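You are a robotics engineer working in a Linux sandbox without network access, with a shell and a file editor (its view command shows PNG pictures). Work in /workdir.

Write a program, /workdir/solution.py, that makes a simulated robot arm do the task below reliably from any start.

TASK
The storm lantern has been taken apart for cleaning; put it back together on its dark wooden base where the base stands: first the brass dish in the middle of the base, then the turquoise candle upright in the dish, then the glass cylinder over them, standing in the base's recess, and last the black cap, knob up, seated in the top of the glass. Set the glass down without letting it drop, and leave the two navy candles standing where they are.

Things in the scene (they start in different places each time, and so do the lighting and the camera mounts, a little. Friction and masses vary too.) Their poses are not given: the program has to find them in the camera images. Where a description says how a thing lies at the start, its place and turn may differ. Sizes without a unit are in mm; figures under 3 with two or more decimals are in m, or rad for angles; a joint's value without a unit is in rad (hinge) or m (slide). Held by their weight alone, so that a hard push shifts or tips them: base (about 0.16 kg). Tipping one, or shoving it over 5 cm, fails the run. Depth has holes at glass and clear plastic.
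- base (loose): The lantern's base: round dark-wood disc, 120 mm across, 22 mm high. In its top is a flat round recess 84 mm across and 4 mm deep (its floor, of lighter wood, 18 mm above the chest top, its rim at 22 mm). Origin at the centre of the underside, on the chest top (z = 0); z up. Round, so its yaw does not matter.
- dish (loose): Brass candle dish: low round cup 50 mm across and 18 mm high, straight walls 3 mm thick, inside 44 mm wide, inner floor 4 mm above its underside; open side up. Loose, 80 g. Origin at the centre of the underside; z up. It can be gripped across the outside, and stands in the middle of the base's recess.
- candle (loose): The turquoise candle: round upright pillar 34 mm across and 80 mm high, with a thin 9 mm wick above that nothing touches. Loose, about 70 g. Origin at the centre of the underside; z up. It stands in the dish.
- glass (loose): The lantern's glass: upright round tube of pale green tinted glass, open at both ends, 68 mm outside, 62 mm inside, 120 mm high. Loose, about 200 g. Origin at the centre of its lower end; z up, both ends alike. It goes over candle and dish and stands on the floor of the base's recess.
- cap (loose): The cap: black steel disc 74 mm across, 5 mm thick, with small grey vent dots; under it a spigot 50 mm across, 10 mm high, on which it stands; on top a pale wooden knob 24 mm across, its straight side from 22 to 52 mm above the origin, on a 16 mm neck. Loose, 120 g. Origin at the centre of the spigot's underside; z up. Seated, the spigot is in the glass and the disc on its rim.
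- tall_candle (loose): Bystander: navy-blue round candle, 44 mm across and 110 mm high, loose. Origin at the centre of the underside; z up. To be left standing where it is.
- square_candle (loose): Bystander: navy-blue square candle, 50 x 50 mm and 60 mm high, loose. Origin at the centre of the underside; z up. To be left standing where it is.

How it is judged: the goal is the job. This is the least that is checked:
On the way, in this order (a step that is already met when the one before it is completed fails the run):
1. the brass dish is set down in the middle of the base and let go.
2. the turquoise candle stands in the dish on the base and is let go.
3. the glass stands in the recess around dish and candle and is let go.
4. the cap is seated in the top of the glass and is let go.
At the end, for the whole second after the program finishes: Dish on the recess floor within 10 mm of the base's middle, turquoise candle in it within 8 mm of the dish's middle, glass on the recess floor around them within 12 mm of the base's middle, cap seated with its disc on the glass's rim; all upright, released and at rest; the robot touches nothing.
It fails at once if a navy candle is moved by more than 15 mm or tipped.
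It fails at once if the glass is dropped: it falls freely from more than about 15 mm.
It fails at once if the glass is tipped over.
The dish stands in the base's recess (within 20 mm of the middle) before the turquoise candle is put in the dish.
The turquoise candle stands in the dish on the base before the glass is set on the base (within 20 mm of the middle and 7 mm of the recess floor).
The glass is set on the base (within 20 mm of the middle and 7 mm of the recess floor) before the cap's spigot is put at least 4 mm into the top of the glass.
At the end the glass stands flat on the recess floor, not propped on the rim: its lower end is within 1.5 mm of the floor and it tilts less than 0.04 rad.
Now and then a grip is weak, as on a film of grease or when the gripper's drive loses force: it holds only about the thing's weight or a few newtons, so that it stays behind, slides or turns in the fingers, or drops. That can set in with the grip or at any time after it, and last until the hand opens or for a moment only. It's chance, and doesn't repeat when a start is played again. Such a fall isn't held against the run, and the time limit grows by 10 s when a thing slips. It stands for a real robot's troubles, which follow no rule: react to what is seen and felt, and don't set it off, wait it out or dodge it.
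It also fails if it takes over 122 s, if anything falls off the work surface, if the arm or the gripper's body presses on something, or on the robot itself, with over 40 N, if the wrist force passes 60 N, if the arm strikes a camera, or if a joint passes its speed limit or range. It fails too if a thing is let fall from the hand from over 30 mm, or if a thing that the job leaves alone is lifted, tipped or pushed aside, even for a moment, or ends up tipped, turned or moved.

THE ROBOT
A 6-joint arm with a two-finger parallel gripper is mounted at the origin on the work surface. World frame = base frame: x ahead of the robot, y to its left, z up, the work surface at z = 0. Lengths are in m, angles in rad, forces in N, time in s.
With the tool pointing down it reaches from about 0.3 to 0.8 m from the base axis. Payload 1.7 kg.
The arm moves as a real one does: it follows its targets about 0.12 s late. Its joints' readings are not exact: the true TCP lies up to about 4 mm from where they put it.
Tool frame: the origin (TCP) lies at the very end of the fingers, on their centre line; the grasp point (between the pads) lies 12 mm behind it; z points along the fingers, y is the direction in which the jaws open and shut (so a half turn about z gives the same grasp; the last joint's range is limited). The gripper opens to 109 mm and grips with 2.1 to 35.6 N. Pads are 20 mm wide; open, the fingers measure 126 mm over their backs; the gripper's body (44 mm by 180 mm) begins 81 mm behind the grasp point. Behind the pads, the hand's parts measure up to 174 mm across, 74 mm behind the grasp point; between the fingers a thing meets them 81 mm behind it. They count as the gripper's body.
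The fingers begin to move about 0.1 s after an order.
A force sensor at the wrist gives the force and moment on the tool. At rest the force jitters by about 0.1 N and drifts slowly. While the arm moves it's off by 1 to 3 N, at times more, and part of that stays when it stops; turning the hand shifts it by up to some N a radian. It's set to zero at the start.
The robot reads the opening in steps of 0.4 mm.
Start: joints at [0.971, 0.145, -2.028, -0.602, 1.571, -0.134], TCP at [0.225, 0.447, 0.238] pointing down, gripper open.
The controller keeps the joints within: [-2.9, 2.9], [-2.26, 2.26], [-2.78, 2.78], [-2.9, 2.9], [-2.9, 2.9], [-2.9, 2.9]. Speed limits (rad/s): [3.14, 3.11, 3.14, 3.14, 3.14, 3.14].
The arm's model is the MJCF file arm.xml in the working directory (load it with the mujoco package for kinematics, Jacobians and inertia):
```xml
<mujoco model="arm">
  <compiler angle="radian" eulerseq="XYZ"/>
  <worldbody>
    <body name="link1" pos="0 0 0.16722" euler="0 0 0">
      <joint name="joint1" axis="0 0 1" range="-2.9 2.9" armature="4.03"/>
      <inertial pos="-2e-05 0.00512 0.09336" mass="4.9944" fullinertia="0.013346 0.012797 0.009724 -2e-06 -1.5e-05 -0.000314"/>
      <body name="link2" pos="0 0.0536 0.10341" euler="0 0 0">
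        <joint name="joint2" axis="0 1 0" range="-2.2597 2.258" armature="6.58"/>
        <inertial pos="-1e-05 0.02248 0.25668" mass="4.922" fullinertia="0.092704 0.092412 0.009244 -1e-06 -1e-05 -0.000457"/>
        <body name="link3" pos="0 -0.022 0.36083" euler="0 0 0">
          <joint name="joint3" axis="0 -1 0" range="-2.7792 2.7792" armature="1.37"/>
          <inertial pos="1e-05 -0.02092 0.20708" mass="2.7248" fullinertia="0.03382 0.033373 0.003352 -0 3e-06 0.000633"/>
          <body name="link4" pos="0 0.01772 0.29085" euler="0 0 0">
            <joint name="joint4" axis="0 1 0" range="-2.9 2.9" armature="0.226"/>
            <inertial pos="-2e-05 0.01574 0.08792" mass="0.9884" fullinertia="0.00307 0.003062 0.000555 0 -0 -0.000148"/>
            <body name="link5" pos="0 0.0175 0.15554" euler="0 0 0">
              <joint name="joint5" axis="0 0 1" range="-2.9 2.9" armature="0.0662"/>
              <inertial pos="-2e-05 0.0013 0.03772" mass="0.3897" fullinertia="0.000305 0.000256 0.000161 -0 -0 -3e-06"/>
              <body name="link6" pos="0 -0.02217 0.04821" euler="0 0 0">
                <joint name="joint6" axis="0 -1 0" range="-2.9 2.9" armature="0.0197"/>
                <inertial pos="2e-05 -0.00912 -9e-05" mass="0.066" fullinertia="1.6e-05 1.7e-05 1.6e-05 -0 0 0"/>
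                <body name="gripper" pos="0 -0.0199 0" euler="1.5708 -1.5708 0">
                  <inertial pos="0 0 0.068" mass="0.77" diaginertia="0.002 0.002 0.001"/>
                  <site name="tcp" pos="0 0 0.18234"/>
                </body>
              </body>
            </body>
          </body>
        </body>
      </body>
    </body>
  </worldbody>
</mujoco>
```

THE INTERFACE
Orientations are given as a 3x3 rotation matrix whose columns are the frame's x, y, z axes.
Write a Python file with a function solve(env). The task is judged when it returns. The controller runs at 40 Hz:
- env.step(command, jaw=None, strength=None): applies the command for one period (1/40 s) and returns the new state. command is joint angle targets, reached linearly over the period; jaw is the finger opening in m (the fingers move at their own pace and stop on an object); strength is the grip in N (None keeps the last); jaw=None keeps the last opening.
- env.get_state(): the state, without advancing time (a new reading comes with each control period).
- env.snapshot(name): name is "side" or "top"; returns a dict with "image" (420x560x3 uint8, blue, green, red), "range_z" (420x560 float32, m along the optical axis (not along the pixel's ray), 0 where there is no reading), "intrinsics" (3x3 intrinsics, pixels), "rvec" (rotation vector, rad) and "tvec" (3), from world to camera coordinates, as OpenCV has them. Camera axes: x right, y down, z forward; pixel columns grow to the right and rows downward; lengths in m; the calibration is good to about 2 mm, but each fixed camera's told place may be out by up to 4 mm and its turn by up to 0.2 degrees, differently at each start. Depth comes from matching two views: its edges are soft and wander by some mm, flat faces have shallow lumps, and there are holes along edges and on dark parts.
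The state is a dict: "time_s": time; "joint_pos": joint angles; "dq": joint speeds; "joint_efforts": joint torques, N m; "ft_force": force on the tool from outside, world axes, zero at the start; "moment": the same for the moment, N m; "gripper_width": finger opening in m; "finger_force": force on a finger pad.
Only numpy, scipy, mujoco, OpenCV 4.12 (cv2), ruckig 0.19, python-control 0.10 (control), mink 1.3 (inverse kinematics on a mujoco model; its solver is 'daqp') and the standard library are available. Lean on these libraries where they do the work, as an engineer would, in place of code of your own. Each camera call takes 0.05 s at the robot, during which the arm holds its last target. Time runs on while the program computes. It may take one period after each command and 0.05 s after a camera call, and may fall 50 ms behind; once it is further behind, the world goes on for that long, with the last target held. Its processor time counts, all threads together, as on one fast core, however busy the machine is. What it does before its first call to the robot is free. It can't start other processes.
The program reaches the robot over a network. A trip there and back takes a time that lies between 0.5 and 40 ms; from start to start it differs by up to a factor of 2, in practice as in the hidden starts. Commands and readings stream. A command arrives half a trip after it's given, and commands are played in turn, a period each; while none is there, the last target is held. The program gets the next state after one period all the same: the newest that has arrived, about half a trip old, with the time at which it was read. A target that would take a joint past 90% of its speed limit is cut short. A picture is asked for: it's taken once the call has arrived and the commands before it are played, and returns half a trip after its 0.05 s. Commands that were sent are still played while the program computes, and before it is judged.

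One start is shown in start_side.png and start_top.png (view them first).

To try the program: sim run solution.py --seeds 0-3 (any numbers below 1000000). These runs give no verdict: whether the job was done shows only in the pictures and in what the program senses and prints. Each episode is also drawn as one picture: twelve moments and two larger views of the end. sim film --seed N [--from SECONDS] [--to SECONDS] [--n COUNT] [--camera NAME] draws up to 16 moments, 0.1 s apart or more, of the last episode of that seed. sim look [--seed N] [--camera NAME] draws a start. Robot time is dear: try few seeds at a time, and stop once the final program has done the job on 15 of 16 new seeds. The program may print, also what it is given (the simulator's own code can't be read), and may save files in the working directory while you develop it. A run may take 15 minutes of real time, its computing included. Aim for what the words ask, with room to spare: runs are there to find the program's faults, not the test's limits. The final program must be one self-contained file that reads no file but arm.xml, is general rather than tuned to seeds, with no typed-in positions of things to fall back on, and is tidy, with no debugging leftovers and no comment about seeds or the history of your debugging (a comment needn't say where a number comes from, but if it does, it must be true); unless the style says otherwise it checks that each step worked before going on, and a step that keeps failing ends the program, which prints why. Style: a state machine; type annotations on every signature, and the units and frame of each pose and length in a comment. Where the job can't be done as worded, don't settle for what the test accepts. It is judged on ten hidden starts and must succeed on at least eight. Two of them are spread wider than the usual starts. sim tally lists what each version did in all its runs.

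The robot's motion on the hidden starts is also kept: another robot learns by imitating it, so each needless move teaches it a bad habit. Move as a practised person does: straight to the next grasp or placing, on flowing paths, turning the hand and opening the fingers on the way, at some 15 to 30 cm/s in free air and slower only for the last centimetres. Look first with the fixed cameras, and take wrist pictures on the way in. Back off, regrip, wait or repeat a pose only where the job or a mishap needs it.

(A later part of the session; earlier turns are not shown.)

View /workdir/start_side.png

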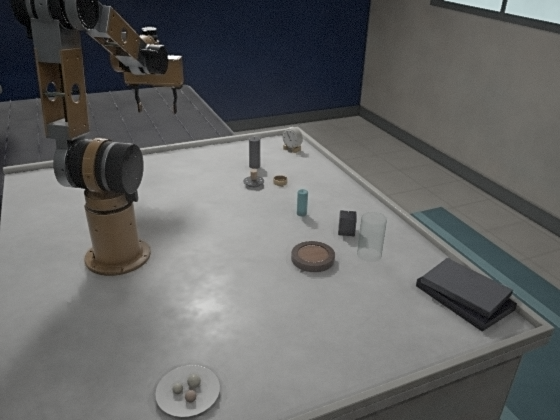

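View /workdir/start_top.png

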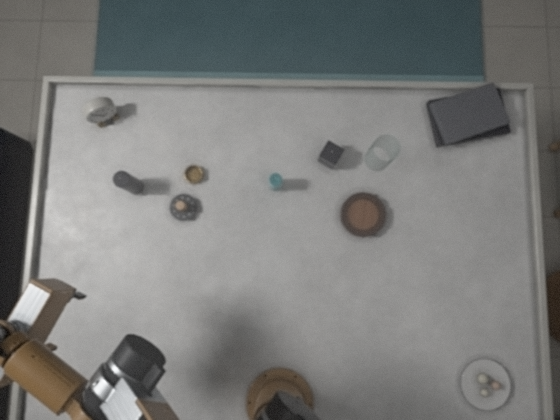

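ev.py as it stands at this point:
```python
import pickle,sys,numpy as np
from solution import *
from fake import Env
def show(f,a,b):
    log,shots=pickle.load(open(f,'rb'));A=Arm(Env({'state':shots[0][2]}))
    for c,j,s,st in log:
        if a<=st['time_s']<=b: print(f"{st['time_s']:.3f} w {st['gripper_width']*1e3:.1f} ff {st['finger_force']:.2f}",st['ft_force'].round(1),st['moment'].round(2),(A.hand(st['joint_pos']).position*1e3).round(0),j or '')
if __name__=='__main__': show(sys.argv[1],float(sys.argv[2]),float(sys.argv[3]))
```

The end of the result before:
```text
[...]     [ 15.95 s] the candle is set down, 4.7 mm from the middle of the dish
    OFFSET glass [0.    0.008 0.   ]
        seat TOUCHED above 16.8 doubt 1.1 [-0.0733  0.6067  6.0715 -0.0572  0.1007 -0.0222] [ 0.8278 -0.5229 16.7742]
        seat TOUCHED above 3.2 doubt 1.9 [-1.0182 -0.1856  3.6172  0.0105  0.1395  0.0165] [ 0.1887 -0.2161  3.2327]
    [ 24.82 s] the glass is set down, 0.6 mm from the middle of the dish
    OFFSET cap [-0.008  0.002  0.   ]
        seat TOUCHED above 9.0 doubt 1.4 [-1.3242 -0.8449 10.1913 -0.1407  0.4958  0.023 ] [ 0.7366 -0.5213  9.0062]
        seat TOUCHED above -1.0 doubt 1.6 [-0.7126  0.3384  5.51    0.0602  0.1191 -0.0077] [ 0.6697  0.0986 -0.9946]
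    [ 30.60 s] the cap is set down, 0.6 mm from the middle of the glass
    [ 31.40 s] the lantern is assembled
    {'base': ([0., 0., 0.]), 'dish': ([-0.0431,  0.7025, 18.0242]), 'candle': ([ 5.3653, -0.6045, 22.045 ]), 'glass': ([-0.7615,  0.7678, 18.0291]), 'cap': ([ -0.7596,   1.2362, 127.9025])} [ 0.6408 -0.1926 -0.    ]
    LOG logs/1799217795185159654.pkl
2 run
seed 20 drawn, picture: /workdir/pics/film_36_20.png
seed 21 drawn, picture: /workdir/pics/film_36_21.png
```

```bash
cd /workdir; grep -A22 "CARRY dish" out_i20-21.txt | head -24; python ev.py logs/1799217795948080534.pkl 5.35 6.1; sed -n '/^class Job/,$p' solution.py | head -330
```

```text
    3.57 CARRY dish
        sight side dish [0.02 0.22] [0.89 0.42] 1.0 0.65
        hold [ 0.4911 -0.0118  7.4013] arm [-0.2308  0.0716 -0.141 ] [-0.0335  0.0091 -0.1189]
    5.40 SEAT dish
        FALTER 5.45
        seat TOUCHED above 4.8 doubt 1.5 [-1.7268 -1.1917  8.3573 -0.1731  0.2518 -0.016 ] [ 0.3612 -0.2459  4.8234]
        sight side dish [-3.64 -3.38] [0.8  0.59] 0.62 0.65
        hold [ 0.4187 -0.048  -0.8257] arm [-0.8771  0.4397 -0.4162] [0.0133 0.0071 0.0003]
    [  6.08 s] the dish landed 13 mm above its seat; moving it over
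        nudge [3.5335 2.8015 0.    ] [5.0151 3.9761 0.    ]
        seat TOUCHED above 12.7 doubt 3.5 [-3.8921 -1.7917 19.4812 -0.2717  0.8345 -0.006 ] [ 0.0044  1.712  12.7012]
        sight side dish [-0.8   3.63] [0.91 0.38] 1.0 0.55
        hold [4.842  2.2476 5.0299] arm [-1.0219  0.5448 -0.4511] [0.0283 0.0115 0.0014]
    7.08 RELEASE dish
        sight side dish [-1.09  0.21] [0.45 0.47] 0.57 0.88
    [  7.33 s] the dish is set down, 2.9 mm from the middle of the base
    7.33 REACH candle
        yaws [-11.6882 -11.6882] 1.3269800047048643
        sight top dish [2.49 1.55] [0.25 0.24] 0.98 1.0
    10.76 GRIP candle
        grip 0.033516 17.89143720874563 [ 0.4521 -0.6553  1.2359]
        sight side candle [ 0.39 -0.3 ] [0.22 0.31] 1.0 0.56
    11.17 CARRY candle
--
5.425 w 48.7 ff 18.00 [-0.6  0.3 -1.8] [-0.01 -0.01  0.  ] [518. 336.  47.] 
5.450 w 48.7 ff 10.13 [-0.1 -0.  -1.1] [-0.03 -0.    0.01] [518. 335.  46.] 
5.475 w 48.7 ff 6.52 [-0.8  0.  -0.6] [-0.01  0.01 -0.  ] [518. 335.  45.] 
5.500 w 48.7 ff 5.61 [-0.2  0.2 -0.3] [-0.02  0.   -0.01] [518. 336.  44.] 
5.525 w 48.3 ff 35.14 [-0.4  0.4 -0.8] [0.01 0.02 0.  ] [518. 336.  44.] 
5.550 w 48.3 ff 35.00 [-0.3 -0.  -0.1] [-0.   -0.01  0.  ] [518. 336.  44.] 
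5.575 w 48.3 ff 35.00 [ 0.   0.2 -0. ] [ 0.   -0.01  0.  ] [518. 336.  43.] 
5.600 w 48.3 ff 35.00 [-0.2  0.2 -0.2] [ 0.   -0.01  0.01] [518. 336.  43.] 
5.625 w 48.3 ff 35.00 [-0.1  0.3  0. ] [-0.   -0.02  0.01] [519. 336.  42.] 
5.650 w 48.3 ff 35.00 [-0.1  0.1 -0. ] [-0.   -0.01  0.  ] [519. 336.  41.] 
5.675 w 48.3 ff 35.00 [-0.4  0.1 -0.1] [-0.01 -0.01  0.01] [519. 336.  40.] 
5.700 w 48.3 ff 35.00 [-0.6  0.3 -0.3] [-0.01 -0.01  0.01] [519. 336.  39.] 
5.725 w 48.3 ff 35.00 [-0.3  0.3 -0.6] [0. 0. 0.] [518. 336.  38.] 
5.750 w 48.3 ff 35.00 [-0.5  0.3 -0.4] [ 0.    0.   -0.01] [518. 336.  37.] 
5.775 w 48.3 ff 35.00 [-0.4  0.2  0.1] [-0.01 -0.    0.  ] [518. 336.  36.] 
5.800 w 48.3 ff 35.00 [-0.3  0.3 -0.7] [-0.01  0.    0.  ] [518. 336.  34.] 
5.825 w 48.3 ff 35.00 [-0.1  0.5 -1. ] [-0.01 -0.   -0.  ] [518. 336.  33.] 
5.850 w 48.3 ff 35.00 [-0.3  0.3 -1.1] [-0.  0. -0.] [518. 336.  32.] 
5.875 w 48.3 ff 35.00 [-0.1  0.1 -0.7] [-0.01  0.   -0.  ] [518. 336.  31.] 
5.900 w 48.3 ff 35.00 [-0.6 -0.1 -0.2] [-0.02  0.04 -0.  ] [518. 336.  31.] 
5.925 w 48.3 ff 35.00 [-0.8 -0.9  5.6] [-0.11  0.13 -0.  ] [518. 336.  30.] 
5.950 w 48.3 ff 35.00 [-2.1 -0.9  7.9] [-0.18  0.25 -0.01] [518. 336.  30.] 
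6.025 w 48.3 ff 35.00 [-1.6 -0.7  7.5] [-0.16  0.22 -0.01] [519. 336.  30.] 
6.050 w 48.3 ff 35.00 [-1.8 -0.7  7.3] [-0.16  0.22 -0.  ] [519. 336.  30.] 
6.075 w 48.3 ff 35.00 [-1.6 -0.7  7.4] [-0.16  0.21 -0.01] [519. 336.  30.] 
6.100 w 48.3 ff 35.00 [-1.7 -0.5  7.4] [-0.16  0.21 -0.01] [519. 336.  30.] 
class Job:
    """The assembly as a state machine: each state's method acts and returns the next state."""

    def __init__(self, env: Any) -> None:
        self.belief = Belief()
        self.arm = Arm(env)
        self.scenery = np.zeros((0, 4))  # columns: x, y, top, radius (m, world frame)
        self.index = 0  # into STEPS
        self.place_yaw = 0.0  # rad, world frame
        self.top_eye = np.zeros(3)  # m, world frame, the top camera's place
        self.left_at: Array | None = None  # m, world frame, where a part that stayed behind stands
        self.fallen = (np.zeros(3), UP)  # middle (m) and upward axis of a fallen part, world frame
        self.likely_top = np.zeros(3)  # world frame, where a fallen part's top end probably points
        self.mishaps: Counter[str] = Counter()

    @property
    def step(self) -> Step:
        """The step in hand."""
        return STEPS[self.index]

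    def run(self) -> None:
        """Run the states until the job is done or has failed."""
        actions = {State.SURVEY: self.survey, State.REACH: self.reach, State.GRIP: self.grip,
                   State.CARRY: self.carry, State.SEAT: self.seat, State.RELEASE: self.release,
                   State.RECOVER: self.recover, State.TURN: self.turn, State.WITHDRAW: self.withdraw}
        state = State.SURVEY
        while state in actions:
            print(f"{self.arm.state['time_s']:.2f} {state.name} {self.step.part}")  # DEV
            state = actions[state]()

    # -- helpers

    def say(self, text: str) -> None:
        """Print a line with the time."""
        print(f"[{self.arm.state['time_s']:6.2f} s] {text}")

    def fail(self, reason: str) -> State:
        """End the job and say why."""
        self.say(f"giving up: {reason}")
        return State.FAILED

    def mishap(self, what: str) -> State:
        """Count a failed try at the present step; too many end the job."""
        self.mishaps[self.step.part] += 1
        if self.mishaps[self.step.part] > MAX_MISHAPS:
            return self.fail(f"{what}, and the {self.step.part} step keeps failing")
        self.say(what)
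        return State.RECOVER

    def place_of(self, name: str) -> Array:
        """A thing's believed position (m, world frame)."""
        return self.belief.locate(name, self.arm.hand())[0]

    def told(self, point: Array, rotation: Array) -> Array:
        """The TCP target (m, world frame) that brings the true TCP to `point`."""
        hand = self.arm.hand(self.arm.joints_for(point, rotation))
        return point - self.belief.arm_error(hand) @ self.belief.mean

    def seat_of(self, step: Step) -> Array:
        """Where a part belongs (m, world frame); the glass shares its play with the recess."""
        middle = self.belief[step.target]
        if step.part == "glass":
            middle = 0.6 * middle + 0.4 * self.belief["base"]
        return np.r_[middle[:2], step.seat_z]

    def hand_for(self, origin: Array, rotation: Array) -> Array:
        """The TCP target that brings the held part's origin to `origin` (m, world frame)."""
        return self.told(origin - rotation @ self.belief[self.step.part], rotation)

    def see(self, view: View, name: str) -> bool | None:
        """Whether a view shows a thing where it is believed to be; None if it is hidden."""
        hand, half = view.hand, self.arm.state["gripper_width"] / 2
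        covers = [hand.position + np.array(list(product((-0.013, 0.013), ys, (0.003, -0.095)))) @ hand.rotation.T
                  for ys in ((half - 0.003, half + 0.018), (0.003 - half, -0.018 - half))]
        for other in HIDDEN_BY[name]:
            shape, place = SHAPES[other], self.belief.locate(other, hand)[0]
            stacked = np.linalg.norm((place - self.belief.locate(name, hand)[0])[:2]) < 0.03
            if stacked and (view.name, other) != ("top", "dish"):
                covers.append(np.vstack([place + ring(12) * (shape.radius + 0.007) + UP * z
                                         for z in (shape.band[0] - 0.004, shape.band[1])]))
        return self.belief.sight(view, name, covers)

    def columns(self, *without: str) -> Array:
        """Everything that stands on the table, as rows of x, y, top, radius (m, world frame)."""
        rows = [np.r_[self.belief[name] + UP * shape.height, shape.radius]
                for name, shape in SHAPES.items() if name not in without]
        return np.vstack([self.scenery, *rows])

    def near(self, point: Array) -> list[str]:
        """The things that stand on or under a point (m, world frame)."""
        return [name for name in SHAPES if np.linalg.norm(self.place_of(name)[:2] - point[:2]) < 0.03]

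    def crowding(self, point: Array, yaws: Array, opening: float, *without: str) -> Array:
        """Cost of each heading (rad) at a TCP point (m, world frame): tight room, wrist limit."""
        room = gaps(self.columns(*without, *self.near(point)), np.tile(point, (len(yaws), 1)), yaws, opening, (0.0, 0.0))
        wrist = self.arm.joints_for(point, pointing_down(self.arm.yaw))[5] - (yaws - self.arm.yaw)
        return (np.maximum(0.028 - room, 0) / 0.008) ** 2 + 100.0 * (abs(wrist) > 2.7)

    def choose_yaws(self, grasp: Array, opening: float) -> tuple[float, float]:
        """Headings (rad) to pick at `grasp` (m, world frame) and to place: roomy, least turning."""
        step = self.step
        yaws = self.arm.yaw + np.radians(np.arange(-150, 151, 5))
        at_pick = self.crowding(grasp, yaws, opening) + abs(yaws - self.arm.yaw)
        at_place = self.crowding(self.seat_of(step) + UP * step.grip_z, yaws, step.width + RELEASE_GAP, step.part)
        cost = at_pick[:, None] + at_place + 1.5 * abs(yaws - yaws[:, None])
        pick, place = np.unravel_index(cost.argmin(), cost.shape)
        print("    yaws", np.degrees(yaws[[pick, place]]), cost.min())  # DEV
        return yaws[pick], yaws[place]

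    def route(self, goal: Array, yaw: float, heights: tuple[float, float], opening: float) -> Array:
        """The lowest arch (m, world frame) to a TCP pose that clears everything on the way."""
        start, held = self.arm.position, self.belief.held
        load = (0.0, 0.0)
        if held:  # leave room for the part to slide down in the fingers
            load = (SHAPES[held].radius, max(self.step.grip_z, SHAPES[held].height - 0.025))
        ends = [name for name in self.near(start) + self.near(goal) if name != held]
        others = [name for name in SHAPES if name not in ends]
        columns = np.vstack([self.columns(held, *ends) + [0, 0, 0.020, 0.022],
                             self.columns(*others)[len(self.scenery):] + [0, 0, 0.006, 0.012]])
        turn = (yaw - self.arm.yaw + np.pi) % (2 * np.pi) - np.pi
        levels = np.array(heights)
        for _ in range(30):
            path = arch(start, goal, levels)
            share = progress(path)[::4]
            room = gaps(columns, path[::4], self.arm.yaw + turn * ease(share), opening, load)
            room[(share < 1e-4) | (share > 1 - 1e-4)] = 1.0
            if room.min() >= 0:
                break
            where = share[room < 0].mean()
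            lift = 0.01 * np.array([1 - where, where]) / max(where, 1 - where)
            levels = np.maximum(levels, [start[2] - 0.03, goal[2]]) + lift
        return path

    def top_under(self, point: Array) -> float:
        """Height (m) of the highest thing at a point (m, world frame)."""
        return max([self.place_of(name)[2] + SHAPES[name].height for name in self.near(point)], default=0.0)

    def spot(self, layout: Layout, name: str, floor: float = 0.0) -> bool:
        """Search the top view for a part standing at height `floor` (m) and take in its place."""
        found = layout.find(name, floor)
        if found is None or found[1] < 0.55:
            return False
        rough = found[0] - self.belief.camera_error(layout.view, found[0]) @ self.belief.mean
        self.belief.assign(name, np.r_[rough[:2], floor], None, np.array([0.006, 0.006, 0.0002]))
        return bool(self.see(layout.view, name))

    # -- states

    def survey(self) -> State:
        """Calibrate both cameras on the table and the arm's foot, and find everything."""
        top, side = self.arm.look("top"), self.arm.look("side")
        if not self.mishaps["survey"]:
            for view in (top, side):
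                self.belief.level(view)
                self.belief.sight(view, "foot", [])
        self.top_eye = top.eye
        layout = Layout(top)
        missing = [name for name in SHAPES if not self.spot(layout, name)]
        if missing:
            self.mishaps["survey"] += 1
            if self.mishaps["survey"] > 2:
                return self.fail(f"cannot find: {', '.join(missing)}")
            self.say(f"cannot see the {missing[0]}; moving the arm out of the view")
            self.stand_aside([self.arm.position * [1, 1, 0], self.arm.position * [1.3, 1.3, 0]])
            return State.SURVEY
        for name in SHAPES:
            self.see(side, name)
        self.scenery = layout.obstacles(side, {name: self.belief[name] for name in SHAPES})
        return State.REACH

    def reach(self) -> State:
        """Bring the open fingers around the part, and check the last step from above."""
        arm, step = self.arm, self.step
        opening = step.width + APPROACH_GAP
        grasp = self.belief[step.part] + UP * step.grip_z
        yaw, self.place_yaw = self.choose_yaws(grasp, opening)
        rotation = pointing_down(yaw)
        if arm.room(self.scenery, grasp, rotation, arm.command)[0] == -np.inf:
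            return self.fail(f"the {step.part} is out of reach")
        leave = self.top_under(arm.position) + 0.004
        path = self.route(self.told(grasp, rotation), yaw, (leave, self.top_under(grasp) + 0.012),
                          max(opening, arm.opening))
        if arm.follow(path, rotation, FREE_SPEED, opening=opening, open_above=leave) is Outcome.TOUCHED:
            return self.mishap(f"the hand met something on its way to the {step.part}")
        if self.index > 0:
            last = STEPS[self.index - 1].part
            if self.see(arm.look("top"), last) is False:
                return self.mishap(f"the {last} is not where it was put")
        return State.GRIP

    def close(self) -> bool:
        """Shut the fingers; tells by their opening whether they hold the part."""
        arm, step = self.arm, self.step
        arm.wait(lambda: np.linalg.norm(arm.hand().position - arm.position) < 0.006, 0.4)
        arm.step(opening=0.0, strength=step.strength)
        arm.wait(lambda: arm.state["finger_force"] > 0.15 * step.strength, 0.7)
        arm.step()
        print("    grip", arm.state["gripper_width"], arm.state["finger_force"], (arm.hand().position - arm.position) * 1e3)  # DEV
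        if not arm.wait(lambda: abs(arm.state["gripper_width"] - step.width) < 0.004, 0.2):
            return False
        arm.load_width, arm.faltered = step.width, False
        return True

    def grip(self) -> State:
        """Take hold of the part and see where the jaws have centred it."""
        arm, step = self.arm, self.step
        if not self.close():
            return self.mishap(f"the fingers did not shut on the {step.part} as they should")
        self.belief.grip(step.part, arm.hand())
        self.see(arm.look("side"), step.part)
        return State.CARRY

    def carry(self) -> State:
        """Lift the part, bring it over its seat and see how it hangs in the fingers."""
        arm, step = self.arm, self.step
        rotation = pointing_down(self.place_yaw)
        goal = self.hand_for(np.r_[self.seat_of(step)[:2], step.entry_z + HOVER], rotation)
        clear = arm.position[2] + SHAPES[step.part].height - step.grip_z  # a part left behind is not dragged
        path = self.route(goal, self.place_yaw, (clear, goal[2] + 0.005), step.width)
        origin = self.place_of(step.part)
        outcome = arm.follow(path, rotation, CARRY_SPEED, ENTRY_SPEED)
        if outcome is Outcome.LOST:
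            self.likely_top = goal - path[0]  # a dropped part topples forwards
            if np.linalg.norm((arm.lost_at - path[0])[:2]) < 0.01:
                self.left_at = origin
            return self.mishap(f"the {step.part} slipped out of the fingers")
        self.check_hold()
        if outcome is Outcome.TOUCHED and np.linalg.norm((arm.position - goal)[:2]) > 0.01:
            return self.fail(f"the {step.part} ran into something")
        return State.SEAT

    def check_hold(self) -> bool:
        """See where the held part is; if it is not where it was gripped, look lower down."""
        step, view = self.step, self.arm.look("side")
        self.belief.loosen(step.part, np.array([0.0015, 0.0, 0.005] if self.arm.faltered else [0.0003, 0.0, 0.0015]))
        self.arm.faltered = False
        seen = self.see(view, step.part)
        if seen is False:
            self.belief.loosen(step.part, np.array([0.003, 0.0, 0.3 * (SHAPES[step.part].height - step.grip_z)]))
            seen = self.see(view, step.part)
        print("    hold", self.belief[step.part] * 1e3, "arm", self.belief.arm_error(view.hand) @ self.belief.mean * 1e3, view.velocity)  # DEV
        return bool(seen)

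    def seat(self) -> State:
        """Lower the part until it rests; if it lands on a rim, feel which way to move it."""
        arm, step, belief = self.arm, self.step, self.belief
        for _ in range(MAX_LOWERINGS):
            goal = self.hand_for(self.seat_of(step), arm.rotation)
            doubt = belief.doubt(step.part, arm.hand())[2]
            outcome, rest = arm.feel_down(goal - UP * (0.004 + 2 * doubt), goal[2] + 0.025 + 2 * doubt,
                                            goal[2] + 0.003 + 2 * doubt)
            if outcome is Outcome.LOST:
                return self.mishap(f"the {step.part} slipped out of the fingers")
            above = self.place_of(step.part)[2] - step.seat_z
            print("    seat", outcome.name, f"above {above * 1e3:.1f} doubt {doubt * 1e3:.1f}", arm.wrenches[-1] - rest, (arm.hand().position - goal) * 1e3)  # DEV
            if above > SEAT_TOLERANCE:
                self.check_hold()
                above = self.place_of(step.part)[2] - step.seat_z
            if above <= SEAT_TOLERANCE + 2 * doubt:
                if outcome is Outcome.TOUCHED:
                    position, matrix = belief.locate(step.part, arm.hand())
                    belief.update(step.seat_z - position[2:], matrix[2:], np.eye(1) * 0.0006 ** 2)
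                else:
                    belief.loosen(step.part, UP * 0.005)
                return State.RELEASE
            for _ in range(3):
                arm.step()
            wrench = np.mean(list(arm.wrenches)[-3:], axis=0) - rest
            if wrench[2] > 0.5 * TOUCH_FORCE:  # a real contact lasts
                self.say(f"the {step.part} landed {above * 1000:.0f} mm above its seat; moving it over")
                self.nudge(wrench, above)
        return self.fail(f"the {step.part} does not go into its seat")

    def nudge(self, wrench: Array, above: float) -> None:
        """Lift the part off a rim `above` (m) its seat and shift it as the contact suggests."""
        arm, step = self.arm, self.step
        force, moment = wrench[:3], wrench[3:]
        drop = SENSOR_TO_TCP + self.belief[step.part][2]  # m, from the sensor down to the contact
        contact = np.array([-moment[1] - drop * force[0], moment[0] - drop * force[1], 0.0])
        around_peg = step.part == "glass" and above > 0.010
        off = contact / max(np.linalg.norm(contact), 1e-9) * (-1 if around_peg else 1)
        shift = off * 0.8 * step.play
        print("    nudge", contact / force[2] * 1e3, shift * 1e3)  # DEV
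        self.belief.mean[self.belief.slots[step.part]] += arm.rotation.T @ shift
        self.belief.loosen(step.part, np.array([0.002, 0.002, 0.0]))
        arm.follow(resample(np.array([arm.position, arm.position + [0, 0, 0.007]]), 0.001), arm.rotation, NEAR_SPEED)
        arm.follow(resample(np.array([arm.position, arm.position - shift]), 0.001), arm.rotation, NEAR_SPEED)

    def let_go(self) -> None:
        """Open the fingers clear of whatever they hold."""
        arm = self.arm
        opening = max(self.step.width, arm.state["gripper_width"] * (arm.opening == 0)) + RELEASE_GAP
        if self.belief.held:
            self.belief.release(arm.hand())
        arm.load_width = 0.0
        arm.step(opening=max(opening, arm.opening))
        arm.wait(lambda: arm.state["gripper_width"] > opening - 0.7 * RELEASE_GAP, 0.8)

    def release(self) -> State:
        """Let go of the seated part and check that it stands where it should."""
        step = self.step
        self.let_go()
        self.belief.update(step.seat_z - self.belief[step.part][2:], self.belief.rows(step.part, UP[None]), np.eye(1) * 0.0005 ** 2)
        if self.see(self.arm.look("side"), step.part) is False and step.part != "dish":
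            return self.mishap(f"the {step.part} did not stay in its seat")
        off = np.linalg.norm((self.belief[step.part] - self.belief[step.target])[:2])
        self.say(f"the {step.part} is set down, {off * 1000:.1f} mm from the middle of the {step.target}")
        if step is STEPS[-1]:
            return State.WITHDRAW
        self.index += 1
        return State.REACH

    def withdraw(self) -> State:
        """Lift the hand off the lantern and check the whole of it."""
        arm = self.arm
        arm.follow(resample(np.array([arm.position, arm.position + UP * 0.08]), 0.002), arm.rotation, FREE_SPEED)
        view = arm.look("side")
        for name in ("candle", "glass", "cap"):
            if self.see(view, name) is False:
                return self.mishap(f"the {name} is not in its place")
        self.say("the lantern is assembled")
        print({n: (self.belief[n] - self.belief["base"]) * 1e3 for n in SHAPES}, self.belief["base"])  # DEV
        return State.DONE

    def stand_aside(self, points: list[Array]) -> None:
        """Move the empty hand to the nearest place that leaves points (m, world frame) in top view."""
        arm = self.arm
        eye = self.top_eye
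        lines = np.vstack([resample(np.array([point, eye]), 0.03) for point in points])
        here = np.arctan2(arm.position[1], arm.position[0])
```

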